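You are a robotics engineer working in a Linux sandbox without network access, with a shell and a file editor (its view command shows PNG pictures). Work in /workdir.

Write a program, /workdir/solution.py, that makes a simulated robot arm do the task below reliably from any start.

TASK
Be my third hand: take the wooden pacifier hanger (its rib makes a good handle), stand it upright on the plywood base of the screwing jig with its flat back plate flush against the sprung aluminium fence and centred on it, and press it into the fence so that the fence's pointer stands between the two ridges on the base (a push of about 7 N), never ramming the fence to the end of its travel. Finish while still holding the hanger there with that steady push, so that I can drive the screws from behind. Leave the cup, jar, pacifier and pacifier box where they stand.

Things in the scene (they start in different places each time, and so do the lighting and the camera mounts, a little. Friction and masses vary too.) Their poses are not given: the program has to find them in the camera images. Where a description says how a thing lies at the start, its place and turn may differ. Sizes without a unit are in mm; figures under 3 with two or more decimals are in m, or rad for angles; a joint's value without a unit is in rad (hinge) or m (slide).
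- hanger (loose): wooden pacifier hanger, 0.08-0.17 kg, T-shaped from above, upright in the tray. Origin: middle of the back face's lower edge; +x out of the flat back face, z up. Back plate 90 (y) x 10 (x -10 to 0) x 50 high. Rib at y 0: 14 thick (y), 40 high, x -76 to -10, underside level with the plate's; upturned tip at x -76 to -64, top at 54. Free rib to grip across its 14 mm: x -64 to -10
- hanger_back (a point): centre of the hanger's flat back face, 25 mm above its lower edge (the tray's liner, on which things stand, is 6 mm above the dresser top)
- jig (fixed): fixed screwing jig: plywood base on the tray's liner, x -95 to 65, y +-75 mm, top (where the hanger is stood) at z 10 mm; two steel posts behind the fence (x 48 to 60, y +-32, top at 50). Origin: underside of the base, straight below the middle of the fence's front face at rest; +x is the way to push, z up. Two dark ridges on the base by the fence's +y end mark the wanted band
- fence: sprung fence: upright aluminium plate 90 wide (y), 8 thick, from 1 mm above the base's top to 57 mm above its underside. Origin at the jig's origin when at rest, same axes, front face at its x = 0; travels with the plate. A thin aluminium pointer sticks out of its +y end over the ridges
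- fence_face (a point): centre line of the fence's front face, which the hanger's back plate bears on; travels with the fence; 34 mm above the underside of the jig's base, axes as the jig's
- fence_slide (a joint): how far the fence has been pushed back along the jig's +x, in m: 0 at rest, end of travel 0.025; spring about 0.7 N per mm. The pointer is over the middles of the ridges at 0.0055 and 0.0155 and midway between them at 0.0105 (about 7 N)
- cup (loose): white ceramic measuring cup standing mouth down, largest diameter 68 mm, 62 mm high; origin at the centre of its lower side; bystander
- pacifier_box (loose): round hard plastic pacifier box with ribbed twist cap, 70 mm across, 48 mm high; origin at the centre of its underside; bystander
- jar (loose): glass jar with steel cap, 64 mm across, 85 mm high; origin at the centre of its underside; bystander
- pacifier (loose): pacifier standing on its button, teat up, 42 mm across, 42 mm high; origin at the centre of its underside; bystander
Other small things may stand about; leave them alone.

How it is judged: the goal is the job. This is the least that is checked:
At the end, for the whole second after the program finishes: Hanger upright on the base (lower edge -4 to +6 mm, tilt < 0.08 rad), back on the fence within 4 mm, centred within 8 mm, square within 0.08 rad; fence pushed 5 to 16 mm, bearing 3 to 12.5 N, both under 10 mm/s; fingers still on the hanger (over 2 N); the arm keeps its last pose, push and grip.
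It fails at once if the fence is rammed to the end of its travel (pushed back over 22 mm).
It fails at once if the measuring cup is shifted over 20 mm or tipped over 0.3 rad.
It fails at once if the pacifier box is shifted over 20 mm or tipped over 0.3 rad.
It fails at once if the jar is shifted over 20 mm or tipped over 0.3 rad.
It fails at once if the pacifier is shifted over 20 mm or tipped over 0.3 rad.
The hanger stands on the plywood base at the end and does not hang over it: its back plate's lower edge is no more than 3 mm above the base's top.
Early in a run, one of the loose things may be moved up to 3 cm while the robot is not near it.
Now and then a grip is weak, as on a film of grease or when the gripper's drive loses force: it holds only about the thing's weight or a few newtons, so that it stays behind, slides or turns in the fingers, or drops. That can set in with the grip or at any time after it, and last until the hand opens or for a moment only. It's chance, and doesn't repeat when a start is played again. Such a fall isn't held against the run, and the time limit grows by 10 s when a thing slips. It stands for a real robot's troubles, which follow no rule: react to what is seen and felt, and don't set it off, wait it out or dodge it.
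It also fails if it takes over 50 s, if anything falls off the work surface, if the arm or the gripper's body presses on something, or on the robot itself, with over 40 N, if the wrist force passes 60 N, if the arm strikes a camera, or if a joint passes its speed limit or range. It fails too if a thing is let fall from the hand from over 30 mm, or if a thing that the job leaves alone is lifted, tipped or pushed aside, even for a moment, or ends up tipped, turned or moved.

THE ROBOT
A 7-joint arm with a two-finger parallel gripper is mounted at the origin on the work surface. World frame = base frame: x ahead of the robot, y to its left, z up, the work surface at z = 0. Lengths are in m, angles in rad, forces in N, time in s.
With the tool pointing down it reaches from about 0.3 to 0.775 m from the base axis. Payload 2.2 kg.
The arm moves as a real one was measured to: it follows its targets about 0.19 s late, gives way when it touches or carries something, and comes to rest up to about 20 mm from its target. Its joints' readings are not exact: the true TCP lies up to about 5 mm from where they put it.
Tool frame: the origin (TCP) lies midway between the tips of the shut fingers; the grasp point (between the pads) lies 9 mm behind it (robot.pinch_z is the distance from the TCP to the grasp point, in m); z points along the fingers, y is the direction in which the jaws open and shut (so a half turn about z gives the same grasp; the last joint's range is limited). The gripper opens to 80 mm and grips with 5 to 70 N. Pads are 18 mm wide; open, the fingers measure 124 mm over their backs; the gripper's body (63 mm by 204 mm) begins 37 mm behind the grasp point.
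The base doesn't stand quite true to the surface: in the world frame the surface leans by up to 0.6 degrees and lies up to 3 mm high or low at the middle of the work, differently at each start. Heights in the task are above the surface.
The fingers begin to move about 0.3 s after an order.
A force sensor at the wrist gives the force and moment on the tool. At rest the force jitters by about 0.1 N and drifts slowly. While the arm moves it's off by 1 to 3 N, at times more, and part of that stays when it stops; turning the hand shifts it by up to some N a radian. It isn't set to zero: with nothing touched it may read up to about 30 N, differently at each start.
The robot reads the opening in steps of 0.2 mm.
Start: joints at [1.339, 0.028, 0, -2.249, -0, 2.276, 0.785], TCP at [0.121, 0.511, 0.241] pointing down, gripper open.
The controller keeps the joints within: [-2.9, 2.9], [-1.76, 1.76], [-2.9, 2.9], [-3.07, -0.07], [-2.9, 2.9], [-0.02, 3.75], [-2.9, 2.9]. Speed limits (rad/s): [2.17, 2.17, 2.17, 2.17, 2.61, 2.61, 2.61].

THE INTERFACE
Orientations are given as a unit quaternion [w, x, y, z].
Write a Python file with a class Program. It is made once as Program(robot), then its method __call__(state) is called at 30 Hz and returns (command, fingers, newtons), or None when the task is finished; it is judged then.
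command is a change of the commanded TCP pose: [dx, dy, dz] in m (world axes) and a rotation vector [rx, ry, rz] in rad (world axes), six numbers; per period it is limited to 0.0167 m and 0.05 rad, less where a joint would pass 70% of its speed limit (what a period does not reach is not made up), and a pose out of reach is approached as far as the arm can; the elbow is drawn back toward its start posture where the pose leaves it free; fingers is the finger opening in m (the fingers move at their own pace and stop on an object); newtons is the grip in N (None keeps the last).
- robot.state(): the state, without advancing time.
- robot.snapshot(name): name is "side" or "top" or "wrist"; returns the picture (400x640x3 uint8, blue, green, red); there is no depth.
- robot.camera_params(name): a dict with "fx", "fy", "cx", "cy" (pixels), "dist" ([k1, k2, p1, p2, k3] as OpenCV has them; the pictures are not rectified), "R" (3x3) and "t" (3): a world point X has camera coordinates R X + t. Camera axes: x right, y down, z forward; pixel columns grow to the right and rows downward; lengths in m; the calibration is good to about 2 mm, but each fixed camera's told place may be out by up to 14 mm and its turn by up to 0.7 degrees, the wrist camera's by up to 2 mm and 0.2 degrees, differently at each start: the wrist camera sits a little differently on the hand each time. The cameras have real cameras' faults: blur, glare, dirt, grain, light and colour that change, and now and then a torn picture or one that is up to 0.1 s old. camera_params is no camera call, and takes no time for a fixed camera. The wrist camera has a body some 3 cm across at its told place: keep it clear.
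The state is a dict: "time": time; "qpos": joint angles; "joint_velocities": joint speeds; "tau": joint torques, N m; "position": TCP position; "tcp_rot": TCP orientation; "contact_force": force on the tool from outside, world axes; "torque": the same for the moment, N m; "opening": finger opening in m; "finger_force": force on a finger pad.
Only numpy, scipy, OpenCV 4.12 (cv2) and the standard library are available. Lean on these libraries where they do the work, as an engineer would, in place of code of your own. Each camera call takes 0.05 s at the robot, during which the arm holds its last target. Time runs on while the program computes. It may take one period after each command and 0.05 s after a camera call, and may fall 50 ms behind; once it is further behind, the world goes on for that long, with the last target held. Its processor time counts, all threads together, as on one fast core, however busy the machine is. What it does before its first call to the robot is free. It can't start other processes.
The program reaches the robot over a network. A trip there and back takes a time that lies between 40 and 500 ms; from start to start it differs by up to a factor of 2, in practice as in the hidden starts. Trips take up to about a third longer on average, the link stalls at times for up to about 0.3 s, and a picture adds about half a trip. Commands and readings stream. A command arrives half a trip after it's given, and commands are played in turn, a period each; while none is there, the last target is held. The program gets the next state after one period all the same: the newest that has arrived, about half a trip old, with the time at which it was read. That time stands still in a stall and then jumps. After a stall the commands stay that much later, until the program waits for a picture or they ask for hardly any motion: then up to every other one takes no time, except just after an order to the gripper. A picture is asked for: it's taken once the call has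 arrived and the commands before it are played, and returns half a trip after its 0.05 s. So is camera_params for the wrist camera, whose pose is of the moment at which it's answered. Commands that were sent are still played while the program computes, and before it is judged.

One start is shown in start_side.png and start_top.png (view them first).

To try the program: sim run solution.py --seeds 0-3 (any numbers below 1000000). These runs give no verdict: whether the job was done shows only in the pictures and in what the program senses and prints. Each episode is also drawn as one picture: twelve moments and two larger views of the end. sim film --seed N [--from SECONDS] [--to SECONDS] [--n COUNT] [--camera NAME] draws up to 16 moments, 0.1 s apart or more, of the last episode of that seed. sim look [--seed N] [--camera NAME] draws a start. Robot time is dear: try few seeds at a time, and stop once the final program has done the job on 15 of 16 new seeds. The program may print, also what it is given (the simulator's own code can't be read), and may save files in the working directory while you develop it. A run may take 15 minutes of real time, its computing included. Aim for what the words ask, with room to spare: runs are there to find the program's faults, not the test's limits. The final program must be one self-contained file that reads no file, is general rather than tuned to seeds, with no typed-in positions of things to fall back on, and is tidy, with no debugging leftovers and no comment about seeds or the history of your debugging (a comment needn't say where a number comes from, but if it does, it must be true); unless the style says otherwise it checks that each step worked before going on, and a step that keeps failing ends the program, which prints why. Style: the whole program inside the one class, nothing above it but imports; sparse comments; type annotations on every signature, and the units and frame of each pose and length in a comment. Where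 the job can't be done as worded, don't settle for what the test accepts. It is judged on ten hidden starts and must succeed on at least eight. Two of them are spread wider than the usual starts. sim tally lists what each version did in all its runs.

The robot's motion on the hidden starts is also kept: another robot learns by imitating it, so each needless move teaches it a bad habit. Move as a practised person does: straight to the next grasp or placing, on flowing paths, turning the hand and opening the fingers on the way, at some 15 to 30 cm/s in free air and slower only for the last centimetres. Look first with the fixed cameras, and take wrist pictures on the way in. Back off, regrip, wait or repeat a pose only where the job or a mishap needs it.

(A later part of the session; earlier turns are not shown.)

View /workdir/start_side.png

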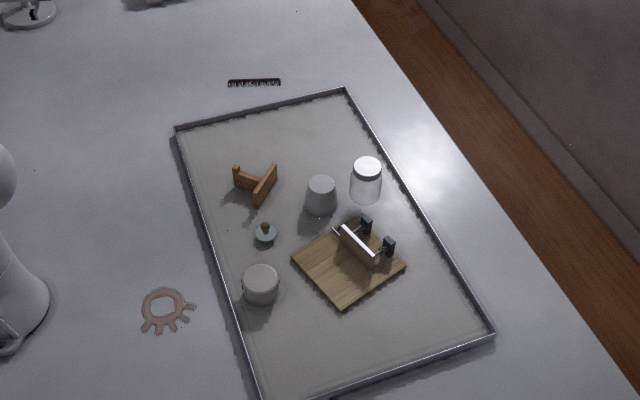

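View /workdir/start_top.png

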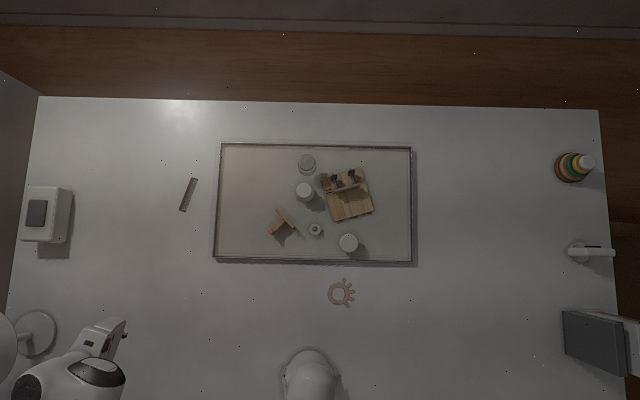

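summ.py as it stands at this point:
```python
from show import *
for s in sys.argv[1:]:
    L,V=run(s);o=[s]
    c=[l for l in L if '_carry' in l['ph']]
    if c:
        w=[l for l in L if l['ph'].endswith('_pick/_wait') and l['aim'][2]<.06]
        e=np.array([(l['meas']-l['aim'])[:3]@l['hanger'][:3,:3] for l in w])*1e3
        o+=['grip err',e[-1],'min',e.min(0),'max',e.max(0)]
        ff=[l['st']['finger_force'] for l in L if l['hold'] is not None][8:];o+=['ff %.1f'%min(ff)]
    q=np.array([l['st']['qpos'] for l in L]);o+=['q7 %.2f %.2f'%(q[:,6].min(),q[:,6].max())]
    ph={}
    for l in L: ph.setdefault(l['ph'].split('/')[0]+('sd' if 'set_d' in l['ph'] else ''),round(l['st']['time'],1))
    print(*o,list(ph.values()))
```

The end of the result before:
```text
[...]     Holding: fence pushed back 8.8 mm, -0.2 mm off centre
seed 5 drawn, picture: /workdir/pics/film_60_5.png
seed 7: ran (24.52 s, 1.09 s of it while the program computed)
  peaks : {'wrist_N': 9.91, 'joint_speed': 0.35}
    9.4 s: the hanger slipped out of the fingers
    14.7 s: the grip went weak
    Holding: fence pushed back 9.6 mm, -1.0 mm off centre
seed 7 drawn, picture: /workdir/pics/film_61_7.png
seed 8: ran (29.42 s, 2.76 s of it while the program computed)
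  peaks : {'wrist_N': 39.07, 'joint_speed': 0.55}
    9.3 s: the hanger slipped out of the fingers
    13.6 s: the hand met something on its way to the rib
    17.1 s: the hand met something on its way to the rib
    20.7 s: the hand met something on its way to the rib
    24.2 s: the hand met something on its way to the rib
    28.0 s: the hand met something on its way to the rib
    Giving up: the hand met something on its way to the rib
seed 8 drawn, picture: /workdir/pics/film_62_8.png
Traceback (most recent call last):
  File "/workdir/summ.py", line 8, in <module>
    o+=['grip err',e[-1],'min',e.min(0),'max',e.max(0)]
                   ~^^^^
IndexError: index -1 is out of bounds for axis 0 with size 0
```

```bash
cd /workdir; sed -i "s/l\['ph'\].endswith('_pick\/_wait')/l['ph'].endswith('_grip\/_wait')/" summ.py; python3 show.py log 2 6.4 10.2 3|cut -c1-170; echo; python3 show.py log 5 13.6 14.5 2|cut -c1-170;echo;  python3 show.py log 7 14 15 2|cut -c1-170; echo; python3 show.py log 4 13.2 21 4 |cut -c1-170; python3 show.py 4 7 8
```

View /workdir/m.png

View /workdir/pics/film_62_8.png

```text
6.40 _grip/_wait [ 557.4 -178.5   23.9   47.4    0.    -0. ] [-1.3  0.1 -2.   0.5 -0.   0.1] e [-4.8  2.  -4.3] F [-0.4 -0.4 -0.2] 55.4 0.0
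6.50 _grip/_wait [ 557.4 -178.5   23.9   47.4    0.    -0. ] [ 0.5 -0.1 -1.1  0.7 -0.2 -0. ] e [-4.7  2.  -4.4] F [-0.2 -0.7  0.1] 45.6 0.0
6.60 _grip/_wait [ 557.4 -178.5   23.9   47.4    0.    -0. ] [ 1.3 -0.2 -0.7  0.9 -0.2 -0.1] e [-4.4  2.  -4.5] F [-0.6 -0.5 -0.3] 35.9 0.0
6.70 _grip/_wait [ 557.4 -178.5   23.9   47.4    0.    -0. ] [ 1.5 -0.5 -0.7  0.7 -0.2 -0.1] e [-4.2  1.9 -4.6] F [-0.3 -0.1 -0.2] 25.8 0.0
6.80 _grip/_wait [ 557.4 -178.5   23.9   47.4    0.    -0. ] [ 1.4 -0.6 -0.9  0.3 -0.2 -0. ] e [-4.   1.8 -4.7] F [ 0.2 -0.  -0.1] 15.8 0.1
6.89 _carry/_arrive/_play [ 557.4 -178.5   24.9   47.4    0.    -0. ] [ 1.4 -0.6 -1.9  0.  -0.1 -0. ] e [-3.8  1.7 -4.8] F [-0.3 -0.   2.2] 13.9 45.0
7.00 put_down/_arrive/_play [ 559.2 -178.2   28.6   47.     0.    -0.3] [-0.3 -0.9 -5.6  0.2 -0.1  0.2] e [-2.1  1.9 -2.9] F [-0.2 -0.1  1.9] 13.9 5.0
7.10 put_down/_arrive/_play [ 558.5 -178.3   26.9   47.1    0.    -0.2] [ 0.4 -0.8 -3.8  0.  -0.   0.1] e [-2.2  1.7 -3.5] F [-0.1 -0.3 -0.5] 13.9 5.0
7.20 put_down/_arrive/_play [ 557.7 -178.4   24.6   47.3    0.    -0. ] [ 1.3 -0.6 -1.5 -0.1  0.  -0. ] e [-2.3  1.6 -4. ] F [-0.2 -0.4 -0.5] 13.9 5.0
7.30 put_down/_arrive/_play [ 557.4 -178.5   23.9   47.4    0.    -0. ] [ 1.4 -0.6 -1.  -0.   0.  -0. ] e [-2.3  1.5 -4.8] F [-0.6 -0.2  2.2] 13.9 5.0
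7.39 _recover/_wait [ 557.4 -178.5   23.9   47.4    0.    -0. ] [ 1.3 -0.6 -1.   0.2  0.   0. ] e [-2.2  1.4 -5.3] F [-0.2  0.1  2.6] 13.9 5.0
7.50 _recover/_wait [ 557.4 -178.5   23.9   47.4    0.    -0. ] [ 1.3 -0.7 -1.   0.4 -0.   0.1] e [-2.1  1.3 -5.5] F [0.  0.  1.5] 13.9 45.0
7.60 _recover/_wait [ 557.4 -178.5   23.9   47.4    0.    -0. ] [ 1.3 -0.8 -0.9  0.5 -0.1  0.1] e [-1.8  1.1 -5.6] F [-0.2 -0.1  0.9] 13.9 45.0
7.70 _recover/_wait [ 557.4 -178.5   23.9   47.4    0.    -0. ] [ 1.3 -0.8 -0.9  0.5 -0.1  0.1] e [-1.6  1.  -5.8] F [ 0.  -0.1 -0. ] 13.9 45.0
7.80 _recover/_wait [ 557.4 -178.5   23.9   47.4    0.    -0. ] [ 1.3 -0.8 -0.9  0.3 -0.1  0.1] e [-1.4  0.9 -5.9] F [-0.4 -0.1 -0. ] 17.7 0.0
7.90 _recover/_wait [ 557.4 -178.5   23.9   47.4    0.    -0. ] [ 1.5 -0.8 -0.6 -0.  -0.1  0.1] e [-1.2  0.8 -6. ] F [-0.7 -0.6 -0.2] 27.0 0.0
8.00 _grip/_play [ 557.4 -178.5   23.9   47.4    0.    -0. ] [ 2.4 -0.7  0.8 -0.3 -0.1 -0.1] e [-0.7  0.6 -5.8] F [-0.1 -0.4  0.3] 36.6 0.0
8.33 _grip/_play [ 557.7 -178.3   24.1   47.4    0.    -0. ] [ 2.4 -1.   0.9 -0.3 -0.1 -0.1] e [ 0.1  0.4 -5.5] F [-0.3 -0.3 -0. ] 39.9 0.0
8.43 _grip/_play [ 558.3 -178.    24.5   47.4    0.    -0. ] [ 1.8 -1.4  0.4 -0.2 -0.1 -0.2] e [ 0.5  0.2 -5.3] F [-0.  -0.4 -0. ] 39.9 0.0
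8.53 _grip/_play [ 558.7 -177.8   24.7   47.4    0.    -0. ] [ 1.4 -1.4  0.1 -0.  -0.1 -0.1] e [ 0.9  0.1 -5.2] F [ 0.1 -0.3  0.1] 39.9 0.0
8.63 _grip/_play [ 558.7 -177.8   24.8   47.4   -0.    -0. ] [ 1.4 -1.  -0.1  0.1 -0.1 -0.1] e [ 1.3  0.  -5.1] F [-0.1 -0.7 -0.2] 39.9 0.0
8.73 _grip/_wait [ 558.7 -177.8   24.8   47.4    0.    -0. ] [ 1.5 -0.6 -0.1  0.1 -0.1 -0.1] e [ 1.5  0.  -5.1] F [ 0.1 -0.5 -0.4] 39.9 0.0
8.83 _grip/_wait [ 558.7 -177.8   24.8   47.4    0.    -0. ] [ 1.5 -0.3 -0.2  0.  -0.1 -0.1] e [ 1.8 -0.  -5.2] F [-0.  -0.7 -0. ] 39.9 0.0
8.93 _grip/_wait [ 558.7 -177.8   24.8   47.4    0.    -0. ] [ 1.5 -0.2 -0.3 -0.  -0.  -0.1] e [ 2.  -0.  -5.2] F [ 0.2 -0.5 -0.1] 39.9 0.0
9.03 _grip/_wait [ 558.7 -177.8   24.8   47.4    0.    -0. ] [ 1.4 -0.3 -0.4 -0.1 -0.  -0.1] e [ 2.2 -0.1 -5.3] F [-0.1 -0.5 -0.2] 39.9 0.0
9.13 _grip/_wait [ 558.7 -177.8   24.8   47.4    0.    -0. ] [ 1.3 -0.5 -0.5 -0.  -0.  -0.1] e [ 2.4 -0.2 -5.4] F [ 0.  -0.6 -0.2] 33.0 0.0
9.22 _grip/_wait [ 558.7 -177.8   24.8   47.4    0.    -0. ] [ 1.2 -0.5 -0.5 -0.  -0.  -0.1] e [ 2.6 -0.3 -5.4] F [ 0.1 -0.6 -0.4] 24.4 0.0
9.33 _carry/_arrive/_play [ 558.7 -177.8   24.8   47.4    0.    -0. ] [ 1.2 -0.6 -0.7  0.  -0.  -0. ] e [ 2.8 -0.4 -5.6] F [-0.3 -0.1  1.4] 13.9 38.7
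9.43 _carry/_arrive/_play [ 558.7 -177.8   27.    47.4    0.    -0. ] [ 1.2 -0.6 -2.8  0.  -0.  -0. ] e [ 2.9 -0.4 -5.7] F [ 0.2 -0.4 -0.1] 13.9 45.0
9.53 _carry/_arrive/_play [ 558.7 -177.8   35.7   47.4    0.    -0. ] [  1.2  -0.6 -11.5   0.   -0.   -0. ] e [ 3.1 -0.5 -5.7] F [ 0.2 -0.7 -0.2] 13.9 45.0
9.62 _carry/_arrive/_play [ 558.7 -177.8   52.5   47.4    0.    -0. ] [  1.   -0.5 -28.3  -0.   -0.   -0. ] e [ 3.3 -0.6 -5.8] F [ 0.2 -0.6 -0.7] 13.9 45.0
9.73 _carry/_arrive/_play [ 558.7 -177.8   75.1   47.4    0.    -0. ] [  0.2  -0.4 -49.8  -0.    0.   -0. ] e [ 3.2 -0.6 -5.9] F [ 0.1 -0.7 -2.2] 13.9 15.7
9.83 put_down/_arrive/_play [ 556.8 -177.1   75.6   47.4    0.     0.1] [  2.1  -1.  -46.    0.    0.   -0.2] e [ 1.4 -0.  -5.2] F [ 0.2 -0.3 -1.7] 13.9 15.0
9.93 put_down/_arrive/_play [ 556.8 -177.2   73.8   47.4    0.     0.1] [  2.3  -0.8 -38.2   0.1  -0.   -0.2] e [ 1.5 -0.1 -5.2] F [-0.5 -1.  -2.7] 13.9 15.0
10.03 put_down/_arrive/_play [ 557.  -177.2   69.5   47.4    0.     0.1] [  3.1  -0.6 -22.2   0.1  -0.   -0.1] e [ 1.6 -0.1 -5.3] F [-0.6  0.8 -1.6] 13.9 15.0
10.13 put_down/_arrive/_play [ 557.3 -177.3   62.5   47.4    0.     0.1] [ 4.4 -0.6  0.   0.1 -0.2 -0.1] e [ 1.8 -0.1 -5.6] F [ 0.4 -1.2 -0.1] 13.9 15.0

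13.61 _carry/_arrive/_play [ 479.7 -205.8  128.2   -8.3   -0.     0. ] [16.  27.6  6.6 12.2  0.9 -1.1] e [-1.6 -0.9 -3.9] F [ 0.2  0.4 -0.4] 13.9 45.0
13.67 _carry/_arrive/_play [ 478.9 -208.   122.9   -9.    -0.     0. ] [12.3 19.5 11.7  9.5  0.9 -1.1] e [-1.6 -0.9 -4. ] F [ 0.3 -1.7 -1.4] 13.9 45.0
13.73 _carry/_arrive/_play [ 478.7 -208.6  118.8   -9.3   -0.     0. ] [ 7.2 10.7 14.7  6.5  1.  -1.1] e [-1.5 -1.  -4. ] F [ 1.9 -2.6 -1. ] 13.9 45.0
13.80 _carry/_arrive/_play [ 478.7 -208.7  116.7   -9.3   -0.     0. ] [ 2.2  4.  14.7  4.   1.  -1. ] e [-1.5 -1.1 -4. ] F [ 0.4 -1.3 -0.7] 13.9 45.0
13.88 _carry/_arrive/_play [ 478.7 -208.7  116.3   -9.3   -0.     0. ] [-2.2 -1.1 11.9  2.   1.  -0.9] e [-1.6 -1.3 -4. ] F [ 0.  -2.  -0.4] 13.9 45.0
13.94 _carry/_arrive/_wait [ 478.7 -208.7  116.3   -9.3   -0.     0. ] [-4.6 -3.2  8.3  1.2  1.  -0.9] e [-1.8 -1.4 -4. ] F [ 0.6 -1.4 -0.8] 13.9 45.0
14.00 _carry/_arrive/_wait [ 478.7 -208.7  116.3   -9.3   -0.     0. ] [-5.5 -3.2  4.9  1.   1.  -0.9] e [-2.  -1.6 -3.9] F [ 0.8 -0.7 -0.4] 13.9 45.0
14.07 _carry/_arrive/_wait [ 478.7 -208.7  116.3   -9.3   -0.     0. ] [-5.5 -2.   1.3  0.9  1.1 -0.9] e [-2.4 -1.7 -4. ] F [ 0.2 -0.6 -1.6] 13.9 45.0
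14.31 t_down/_set_down/_play [ 478.7 -208.8  116.3   -9.3   -0.1    0. ] [-3.3  2.5 -2.7  0.9  1.  -0.6] e [-3.1 -1.2 -4.6] F [ 1.3 -0.1 -1.3] 13.9 45.0
14.38 t_down/_set_down/_play [ 478.4 -209.6  116.2   -9.2   -0.4    0. ] [-2.8  3.4 -2.8  0.8  1.3 -0.6] e [-3.5 -0.9 -5. ] F [ 1.  -0.4 -1.3] 13.9 45.0
14.45 t_down/_set_down/_play [ 477.9 -211.2  115.3   -9.    -1.     0.1] [-2.2  4.8 -1.9  0.6  1.9 -0.6] e [-3.8 -0.6 -5.3] F [ 0.7 -0.4 -1.1] 13.9 45.0

14.03 _carry/_arrive/_play [ 603.7 -187.5   38.7  -11.2   -0.    -0. ] [ 2.1  5.7 -3.9 -0.4 -0.3 -0. ] e [-3.7  2.  -1.7] F [-0.9 -0.5  0.8] 13.9 10.7
14.09 _carry/_arrive/_play [ 601.4 -190.4   42.   -11.    -0.    -0.1] [ 4.6  8.6 -7.3 -0.6 -0.3 -0. ] e [-3.8  2.2 -1.6] F [-0.4 -0.5  0.2] 13.9 4.1
14.16 _carry/_arrive/_play [ 598.9 -193.5   45.4  -10.8   -0.    -0.1] [  7.3  11.5 -10.8  -0.8  -0.3  -0. ] e [-3.8  2.3 -1.7] F [-0.7 -0.7 -0.5] 13.9 3.9
14.22 _carry/_arrive/_play [ 596.8 -196.1   48.4  -10.5   -0.    -0.1] [  9.6  13.8 -13.5  -0.9  -0.3  -0.1] e [-3.8  2.4 -1.7] F [-0.8 -0.4 -0.2] 13.9 3.9
14.30 _carry/_arrive/_play [ 595.3 -198.    50.5  -10.4   -0.    -0.1] [ 10.6  14.6 -15.6  -1.   -0.2  -0.1] e [-3.7  2.5 -1.8] F [-0.5 -0.2  0.3] 13.9 3.9
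14.36 _carry/_arrive/_play [ 594.5 -199.    51.6  -10.3   -0.    -0.1] [ 10.7  14.  -16.7  -1.1  -0.2  -0.2] e [-3.7  2.5 -1.9] F [-0.1 -0.7 -0.9] 14.1 3.9
14.43 _carry/_arrive/_play [ 594.3 -199.3   51.9  -10.3   -0.    -0.1] [  9.8  11.5 -16.5  -1.2  -0.1  -0.3] e [-3.7  2.5 -2. ] F [-0.1  0.1 -1.3] 14.1 3.9
14.50 _carry/_arrive/_wait [ 594.3 -199.3   51.9  -10.3   -0.    -0.1] [  8.6   7.6 -14.9  -1.1   0.   -0.4] e [-3.6  2.4 -2.3] F [-0.4 -1.  -1.9] 13.9 45.1
14.57 _carry/_arrive/_wait [ 594.3 -199.3   51.9  -10.3   -0.    -0.1] [  7.5   3.9 -12.9  -1.1   0.1  -0.4] e [-3.5  2.3 -2.6] F [-0.  -0.5 -1.9] 13.9 45.0
14.62 _carry/_arrive/_wait [ 594.3 -199.3   51.9  -10.3   -0.    -0.1] [  6.8   1.4 -11.4  -1.    0.1  -0.4] e [-3.3  2.3 -2.9] F [-0.7 -0.7 -2.1] 13.9 45.0
14.69 put_down/_arrive/_play [ 596.4 -201.1   48.5  -10.2    0.6    0.1] [ 4.   0.4 -6.  -1.1 -0.5 -0.6] e [-0.9  0.4 -6.7] F [-0.4 -1.1 -1.1] 13.9 45.0
14.76 put_down/_arrive/_play [ 596.9 -200.4   47.9  -10.2    0.6    0.1] [ 3.4 -1.5 -4.3 -1.  -0.5 -0.6] e [-0.6  0.3 -7.1] F [-0.2 -1.  -1.1] 13.9 45.0
14.82 put_down/_arrive/_play [ 597.9 -198.7   46.5  -10.4    0.5    0.1] [ 2.4 -3.4 -2.2 -0.8 -0.4 -0.6] e [-0.2  0.2 -7.5] F [-0.2 -1.  -1. ] 13.9 45.0
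14.90 put_down/_arrive/_play [ 599.5 -196.    44.3  -10.6    0.4    0.1] [ 0.9 -5.7  0.2 -0.6 -0.3 -0.6] e [ 0.3  0.1 -8. ] F [-0.1 -1.  -1. ] 13.9 45.0
14.96 put_down/_arrive/_play [ 601.5 -192.7   41.6  -10.8    0.3    0.1] [-1.1 -8.7  3.  -0.3 -0.2 -0.5] e [ 0.6  0.1 -8.3] F [ 0.  -1.2 -1.2] 13.9 45.0

13.22 _press/_push [558.3 206.2  30.9 -16.4  -1.2  -0.9] [-7.3  2.6  3.9 -0.  -0.1  0.3] e [-3.3  0.  -4.6] F [-0.   1.7  0. ] 13.9 44.8
13.36 _press/_push [563.5 204.7  30.9 -16.4  -1.2  -0.9] [-11.6   3.5   3.8  -0.   -0.1   0.3] e [-4.2  0.3 -4.2] F [-0.9  2.1  1.1] 13.9 44.8
13.49 _press/_push [567.8 203.4  30.9 -16.4  -1.2  -0.9] [-12.9   3.5   3.8  -0.1  -0.2   0.4] e [-6.6  1.  -4. ] F [-0.7  1.5  1.2] 13.9 44.8
13.62 put_down/_arrive/_play [575.7 200.8  30.4 -16.4  -1.2  -0.9] [-16.    4.3   4.1  -0.3  -0.2   0.3] e [-3.  -0.4 -4.2] F [-1.5  2.6 -0.9] 14.1 5.0
13.76 put_down/_arrive/_play [573.7 201.5  30.7 -16.4  -1.2  -0.9] [-10.6   2.6   3.3  -0.4   0.1   0.2] e [-3.3 -0.4 -3.8] F [-4.8  1.3  2. ] 14.1 5.0
13.89 put_down/_arrive/_play [566.6 203.6  31.9 -16.4  -1.2  -0.9] [-2.2  0.1  2.1 -0.5  0.3  0.1] e [-4.5 -0.1 -3.2] F [-5.1  1.7  3.4] 14.1 5.0
14.03 put_down/_arrive/_play [557.5 206.4  33.3 -16.4  -1.2  -0.9] [ 6.9 -2.6  0.6 -0.4  0.3  0.1] e [-6.5  0.4 -2.5] F [-4.   0.3  3.3] 14.1 5.0
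14.16 put_down/_arrive/_play [551.9 208.   34.2 -16.4  -1.2  -0.9] [12.3 -3.8 -0.3 -0.3  0.3  0.1] e [-6.7  0.4 -2.2] F [-3.1  0.4  3.3] 14.1 5.0
14.29 put_down/_arrive/_play [551.  208.3  34.4 -16.4  -1.2  -0.9] [12.2 -2.  -0.5  0.   0.3  0.1] e [-6.5  0.5 -2.1] F [-2.3  0.5  1.9] 14.1 5.0
14.43 _recover/_wait [551.  208.3  34.4 -16.4  -1.2  -0.9] [10.8 -0.3 -0.5  0.2  0.2  0.2] e [-5.8  0.7 -2.1] F [-0.5  0.5  2.1] 13.9 45.0
14.57 _recover/_wait [551.  208.3  34.4 -16.4  -1.2  -0.9] [10.5 -0.1 -0.5  0.2  0.1  0.3] e [-3.4  0.8 -2.2] F [0.  1.2 1.9] 13.9 45.0
14.69 _recover/_wait [551.  208.3  34.4 -16.4  -1.2  -0.9] [10.4  0.  -0.5  0.2 -0.   0.3] e [-1.4  0.7 -2.3] F [0.5 1.7 1.8] 13.9 14.2
14.82 _recover/_wait [551.  208.3  34.4 -16.4  -1.2  -0.9] [ 9.1 -0.4 -1.6  0.3 -0.1  0.2] e [-0.3  0.7 -2.5] F [0.7 0.8 0.1] 23.9 0.0
14.97 _grip/_play [551.1 208.3  34.4 -16.4  -1.2  -0.9] [ 6.  -1.  -3.5  0.3 -0.1  0. ] e [ 1.   0.5 -3.2] F [ 0.5  1.1 -0.3] 37.3 0.0
15.31 _grip/_play [555.6 208.6  34.6 -16.3  -0.8  -0.6] [ 0.5 -1.1 -2.9  0.2 -0.5 -0.3] e [ 2.6  0.2 -4.1] F [ 0.9  1.1 -0.3] 39.9 0.0
15.43 _grip/_play [563.3 209.   35.  -16.1  -0.1  -0.1] [-7.4 -1.2 -2.8  0.  -1.2 -0.8] e [ 3.5  0.1 -4.5] F [0.4 0.9 0.2] 39.9 0.0
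15.57 _grip/_play [564.5 209.1  35.1 -16.1   0.   -0. ] [-9.1  0.3 -2.7  0.  -1.2 -0.7] e [ 3.6  0.2 -4.8] F [ 0.3  1.  -0. ] 39.9 0.0
15.70 _grip/_wait [564.5 209.1  35.1 -16.1   0.   -0. ] [-8.   0.3 -2.  -0.2 -1.  -0.5] e [ 3.3  0.4 -5. ] F [0.1 1.  0.3] 39.9 0.0
15.84 _grip/_wait [564.5 209.1  35.1 -16.1   0.   -0. ] [-6.  -1.  -0.8 -0.4 -0.9 -0.3] e [ 2.2  0.2 -5.1] F [0.  1.1 0.1] 39.9 0.0
15.97 _grip/_wait [564.5 209.1  35.1 -16.1   0.   -0. ] [-5.4 -1.3 -0.3 -0.5 -0.8 -0.3] e [ 1.  -0.1 -5.2] F [ 0.3  1.3 -0.1] 39.7 0.0
16.10 _grip/_wait [564.5 209.1  35.1 -16.1   0.   -0. ] [-5.2 -0.9  0.2 -0.6 -0.7 -0.3] e [ 0.5 -0.2 -5.2] F [ 0.2  1.1 -0.2] 29.9 0.0
16.23 _grip/_wait [564.5 209.1  35.1 -16.1   0.   -0. ] [-4.6 -0.5  0.9 -0.6 -0.6 -0.2] e [-0.5 -0.3 -5. ] F [-0.3  1.2 -0.1] 16.7 0.0
16.38 _carry/_arrive/_play [563.8 209.1  35.8 -16.1   0.   -0. ] [-3.8 -0.5  0.4 -0.5 -0.5 -0.2] e [-1.5 -0.4 -4.7] F [-0.   1.  -0.9] 13.9 45.0
16.51 _carry/_arrive/_play [560.  209.3  39.8 -16.1   0.   -0.1] [-0.  -0.7 -3.5 -0.4 -0.4 -0.2] e [-2.4 -0.5 -4.5] F [-0.3  1.2 -0.5] 13.9 45.0
16.63 _carry/_arrive/_play [553.9 209.6  46.  -16.1   0.   -0.2] [ 6.1 -0.9 -9.6 -0.2 -0.2 -0.1] e [-3.1 -0.6 -4.4] F [ 0.1  1.1 -1.2] 13.9 45.0
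16.77 _carry/_arrive/_play [549.2 209.8  50.8 -16.2   0.1  -0.3] [ 10.5  -1.1 -14.5  -0.2  -0.2   0. ] e [-3.3 -0.7 -4.7] F [ 0.6  1.  -0.3] 13.9 45.0
16.90 _carry/_arrive/_play [547.9 209.8  52.2 -16.2   0.1  -0.3] [ 11.   -0.4 -15.3  -0.1  -0.   -0. ] e [-3.3 -0.7 -5.1] F [ 0.1  1.1 -1.3] 13.9 45.0
17.03 _carry/_set_down/_play [548.1 209.7  52.2 -16.2   0.1  -0.3] [  9.6   1.6 -12.5   0.1   0.2   0. ] e [-3.  -0.5 -5.6] F [ 1.6  1.5 -1. ] 13.9 45.0
17.17 _carry/_set_down/_play [550.  209.2  51.3 -16.2   0.1  -0.3] [ 6.   3.1 -7.3  0.2  0.2  0.1] e [-2.  -0.1 -6.6] F [ 0.1  1.5 -0.9] 13.9 45.0
17.31 _carry/_set_down/_play [552.2 208.5  48.  -16.2   0.1  -0.3] [ 2.6  3.6 -0.8  0.2  0.2  0.1] e [-0.7  0.3 -7.6] F [ 0.2  1.4 -0.9] 13.9 45.0
17.43 _carry/_set_down/_play [552.7 208.4  44.9 -16.2   0.1  -0.3] [1.5 3.5 3.1 0.2 0.2 0.1] e [ 0.1  0.9 -8.2] F [ 0.5  1.3 -1.2] 13.9 45.0
17.57 _carry/_set_down/_play [552.7 208.4  41.9 -16.2   0.1  -0.3] [1.4 3.3 5.9 0.2 0.2 0.1] e [ 0.5  1.4 -8.3] F [ 0.7  1.7 -1. ] 13.9 45.0
17.69 _carry/_set_down/_play [552.7 208.4  38.9 -16.2   0.1  -0.3] [0.9 2.5 8.4 0.1 0.3 0.1] e [ 0.6  1.8 -8. ] F [ 1.2  1.7 -1. ] 13.9 45.0
17.84 _carry/_set_down/_play [552.7 208.4  35.9 -16.2   0.1  -0.3] [-1.   0.9  9.7  0.   0.5 -0.1] e [ 0.5  2.  -7.6] F [ 0.2  0.9 -0.8] 13.9 45.0
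17.97 _carry/_set_down/_play [552.7 208.4  33.  -16.2   0.1  -0.3] [-2.8 -0.2 10.6 -0.   0.7 -0.3] e [ 0.1  1.9 -7.2] F [ 0.5  1.4 -1. ] 13.9 45.0
18.10 _carry/_set_down/_play [552.7 208.4  30.  -16.2   0.1  -0.3] [-3.2 -0.7 11.1 -0.1  0.7 -0.3] e [-0.4  1.8 -6.7] F [ 0.7  0.8 -0.9] 13.9 45.0
18.23 _carry/_set_down/_play [552.7 208.4  27.  -16.2   0.1  -0.3] [-2.8 -0.6 11.5 -0.1  0.6 -0.2] e [-0.8  1.7 -6.2] F [ 0.9  0.9 -1.4] 13.9 45.0
18.38 _carry/_set_down/_play [552.7 208.4  24.  -16.2   0.1  -0.3] [-1.9 -0.3 12.6 -0.1  0.3  0. ] e [-1.1  1.6 -5.6] F [-0.3  0.8  1.3] 13.9 45.0
18.50 _carry/_set_down/_play [552.7 208.4  21.  -16.2   0.1  -0.3] [-0.9 -0.1 15.4 -0.1  0.1  0.2] e [-1.1  1.7 -4.7] F [-1.   1.1  2.7] 13.9 45.0
18.63 _press/_push [553.  208.3  28.6 -16.2   0.1  -0.3] [-0.7  0.2  7.7 -0.1 -0.1  0.3] e [-1.2  1.7 -4.8] F [-1.3  0.9  4.3] 13.9 45.0
18.77 _press/_push [554.8 207.7  28.6 -16.2   0.1  -0.3] [-2.2  0.9  7.5 -0.1 -0.2  0.3] e [-1.2  1.7 -5.6] F [-1.9  0.9  6. ] 13.9 45.0
18.89 _press/_push [558.7 206.6  28.6 -16.2   0.1  -0.3] [-6.   2.   7.6 -0.1 -0.2  0.3] e [-1.3  1.8 -6.7] F [-1.7  0.6  5.1] 13.9 45.0
19.03 _press/_push [563.8 205.1  28.6 -16.2   0.1  -0.3] [-11.    3.4   7.6  -0.1  -0.2   0.3] e [-1.9  2.  -7.7] F [-2.   1.5  5.5] 13.9 45.0
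19.17 _press/_push [568.5 203.8  28.6 -16.2   0.1  -0.3] [-15.2   4.4   7.8  -0.1  -0.2   0.4] e [-4.7  2.9 -8.7] F [-0.4  2.1  1.6] 13.9 45.0
19.31 _press/_push [571.4 202.9  28.6 -16.2   0.1  -0.3] [-14.9   3.2   7.9  -0.3  -0.3   0.5] e [-7.4  3.6 -8.6] F [-0.1  1.3  1. ] 13.9 45.0
19.44 _press/_push [572.3 202.7  28.6 -16.2   0.1  -0.3] [-10.8   0.6   7.9  -0.3  -0.3   0.4] e [-9.9  4.1 -8.3] F [-3.4  3.   1.3] 13.9 45.0
19.57 _press/_push [572.4 202.6  28.6 -16.2   0.1  -0.3] [-7.8 -0.5  7.8 -0.2 -0.   0.2] e [-12.4   4.4  -8.2] F [-5.1  2.9  2.3] 13.9 45.0
19.71 _press/_push [572.4 202.6  28.6 -16.2   0.1  -0.3] [-6.  -1.   7.8 -0.2  0.3  0. ] e [-13.3   4.2  -8.3] F [-6.6  2.6  3. ] 13.9 45.0
19.83 _press/_push [572.4 202.6  28.6 -16.2   0.1  -0.3] [-5.  -1.4  7.9 -0.2  0.4 -0.1] e [-13.8   3.9  -8.7] F [-7.8  2.5  3.7] 13.9 45.0
19.98 _press/_push [572.4 202.6  28.6 -16.2   0.1  -0.3] [-4.4 -1.5  8.  -0.2  0.6 -0.2] e [-14.9   3.5  -9.2] F [-8.4  2.5  3.9] 13.9 45.0
20.10 _press/_push [572.4 202.6  28.6 -16.2   0.1  -0.3] [-4.4 -1.6  8.1 -0.2  0.7 -0.2] e [-15.8   3.2  -9.8] F [-8.5  2.3  3.4] 13.9 45.0
20.23 _press/_push [572.4 202.6  28.6 -16.2   0.1  -0.3] [-4.3 -1.6  8.1 -0.3  0.7 -0.3] e [-16.7   2.9 -10.3] F [-8.5  2.2  3.4] 13.9 45.0
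20.38 _press/_push [572.4 202.6  28.6 -16.2   0.1  -0.3] [-3.8 -1.7  8.2 -0.3  0.8 -0.3] e [-17.5   2.5 -10.7] F [-8.9  1.7  3.2] 13.9 45.0
20.50 _press/_push [572.4 202.6  28.6 -16.2   0.1  -0.3] [-3.6 -1.7  8.3 -0.3  0.9 -0.4] e [-18.2   2.2 -11.1] F [-9.1  1.6  3.3] 13.9 45.0
20.63 _press/_push [572.4 202.6  28.6 -16.2   0.1  -0.3] [-3.3 -1.7  8.3 -0.3  0.9 -0.4] e [-19.    1.8 -11.4] F [-9.3  1.5  3. ] 13.9 45.0
20.77 _press/_push [572.4 202.6  28.6 -16.2   0.1  -0.3] [-2.9 -1.5  8.4 -0.3  1.  -0.5] e [-19.6   1.5 -11.7] F [-9.5  1.3  2.7] 13.9 45.0
20.90 _press/_push [572.4 202.6  28.6 -16.2   0.1  -0.3] [-2.5 -1.4  8.4 -0.3  1.  -0.5] e [-20.1   1.2 -12. ] F [-9.8  1.1  2.9] 13.9 45.0
7 4.1 3 0.89 [669.4  80.9   4.  -35.6  -0.4  -0.3] d [-1.1  2.1 -2.   0.1 -0.4 -0.3]
   jar [469.2  24.2  89. ] 0.31 [26. -4. -2.]
7 8.8 3 0.97 [ 616.8 -193.7   85.1  -11.7    1.6    0.4] d [-1.8  1.3  1.6  0.   0.5  0.1]
7 8.8 7 0.78 [ 638.6 -207.4    4.6  -10.3   -0.    -0.1] d [-0.3 -0.7 -1.4  0.7 -0.  -0.1]
7 10.2 3 0.91 [ 632.9 -189.1    9.7  -11.7    0.8    0. ] d [-2.4 -1.7 -4.9 -1.   0.8  0. ]
7 11.7 3 0.72 [ 634.6 -188.7   11.6  -11.6    0.6   -0.3] d [ 1.6  0.8  1.8  0.1  0.6 -0.3]
   jar [487.2 -15.8  91. ] 0.12 [ 44. -44.   0.]
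7 16.4 3 0.78 [ 634.9 -186.4   12.4  -10.6   -0.1   -0.5] d [-1.3  0.6 -2.3  0.  -0.1 -0.5]
7 23.1 5 0.78 [ 647.7 -209.9   12.6  -10.4   -0.1   -0. ] d [ 0.9  0.1  0.4 -0.2 -1.9 -0.1]
7 23.1 5 0.71 [ 638.4 -207.2    4.4  -10.2   -0.1   -0.1] d [-0.2  0.2 -0.2  0.1 -0.1  0. ]
8 5.0 3 0.90 [ 569.2 -127.2    1.7  124.4    1.2   -0.5] d [-1.9  3.  -4.3  0.8  1.2 -0.5]
   jar [692.   -8.7  86.7] 0.5 [-12.    0.   -4.3]
8 10.1 3 0.77 [575.5  50.2   3.   94.7   1.3  -0. ] d [ -5.5   0.7 -13.    0.8   1.3  -0. ]
8 12.6 3 0.93 [575.6  49.5   1.   94.8   1.1  -0.1] d [-0.4 -0.1 -1.3  0.2  1.1 -0.1]
   jar [712.   -0.7  86. ] 0.61 [20.   8.  -0.8]
8 14.8 3 0.95 [575.   49.1   1.6  94.9   1.2   0.1] d [ -6.4   0.6 -14.4   0.1   1.2   0.1]
8 16.1 3 0.91 [575.9  49.6   1.4  94.8   1.2  -0.1] d [ 0.4 -0.9 -0.2 -0.   1.2 -0.1]
   jar [716.   -0.7  86.4] 0.67 [4.  0.  0.4]
8 18.4 3 0.91 [575.3  48.9   0.7  94.8   1.1   0. ] d [-1.9 -4.  -5.3 -5.2  1.1  0. ]
8 19.8 3 0.90 [576.2  49.2   1.1  94.7   1.1  -0.1] d [ 0.2 -0.9  0.4 -0.   1.1 -0.1]
   jar [714.   -0.7  86.1] 0.65 [-2.   0.  -0.2]
8 21.9 3 0.95 [574.5  49.    0.6  94.8   1.3   0. ] d [-3.1  1.7 -5.4  0.   1.3  0. ]
8 23.3 3 0.89 [576.   49.5   1.1  94.8   1.   -0.1] d [ 0.6  1.4  0.5 -0.   1.  -0.1]
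   jar [716.   -0.7  86.1] 0.66 [ 2.  0. -0.]
8 25.5 3 0.94 [577.3  49.   -0.1  96.    1.1   0. ] d [-3.6  1.8 -6.1  1.2  1.1  0. ]
8 27.1 3 0.92 [578.6  49.6   1.3  95.9   1.1   0.1] d [ 0.5 -1.4  1.4 -0.2  1.1  0.1]
   jar [714.   -0.7  86.3] 0.65 [-2.   0.   0.1]
```

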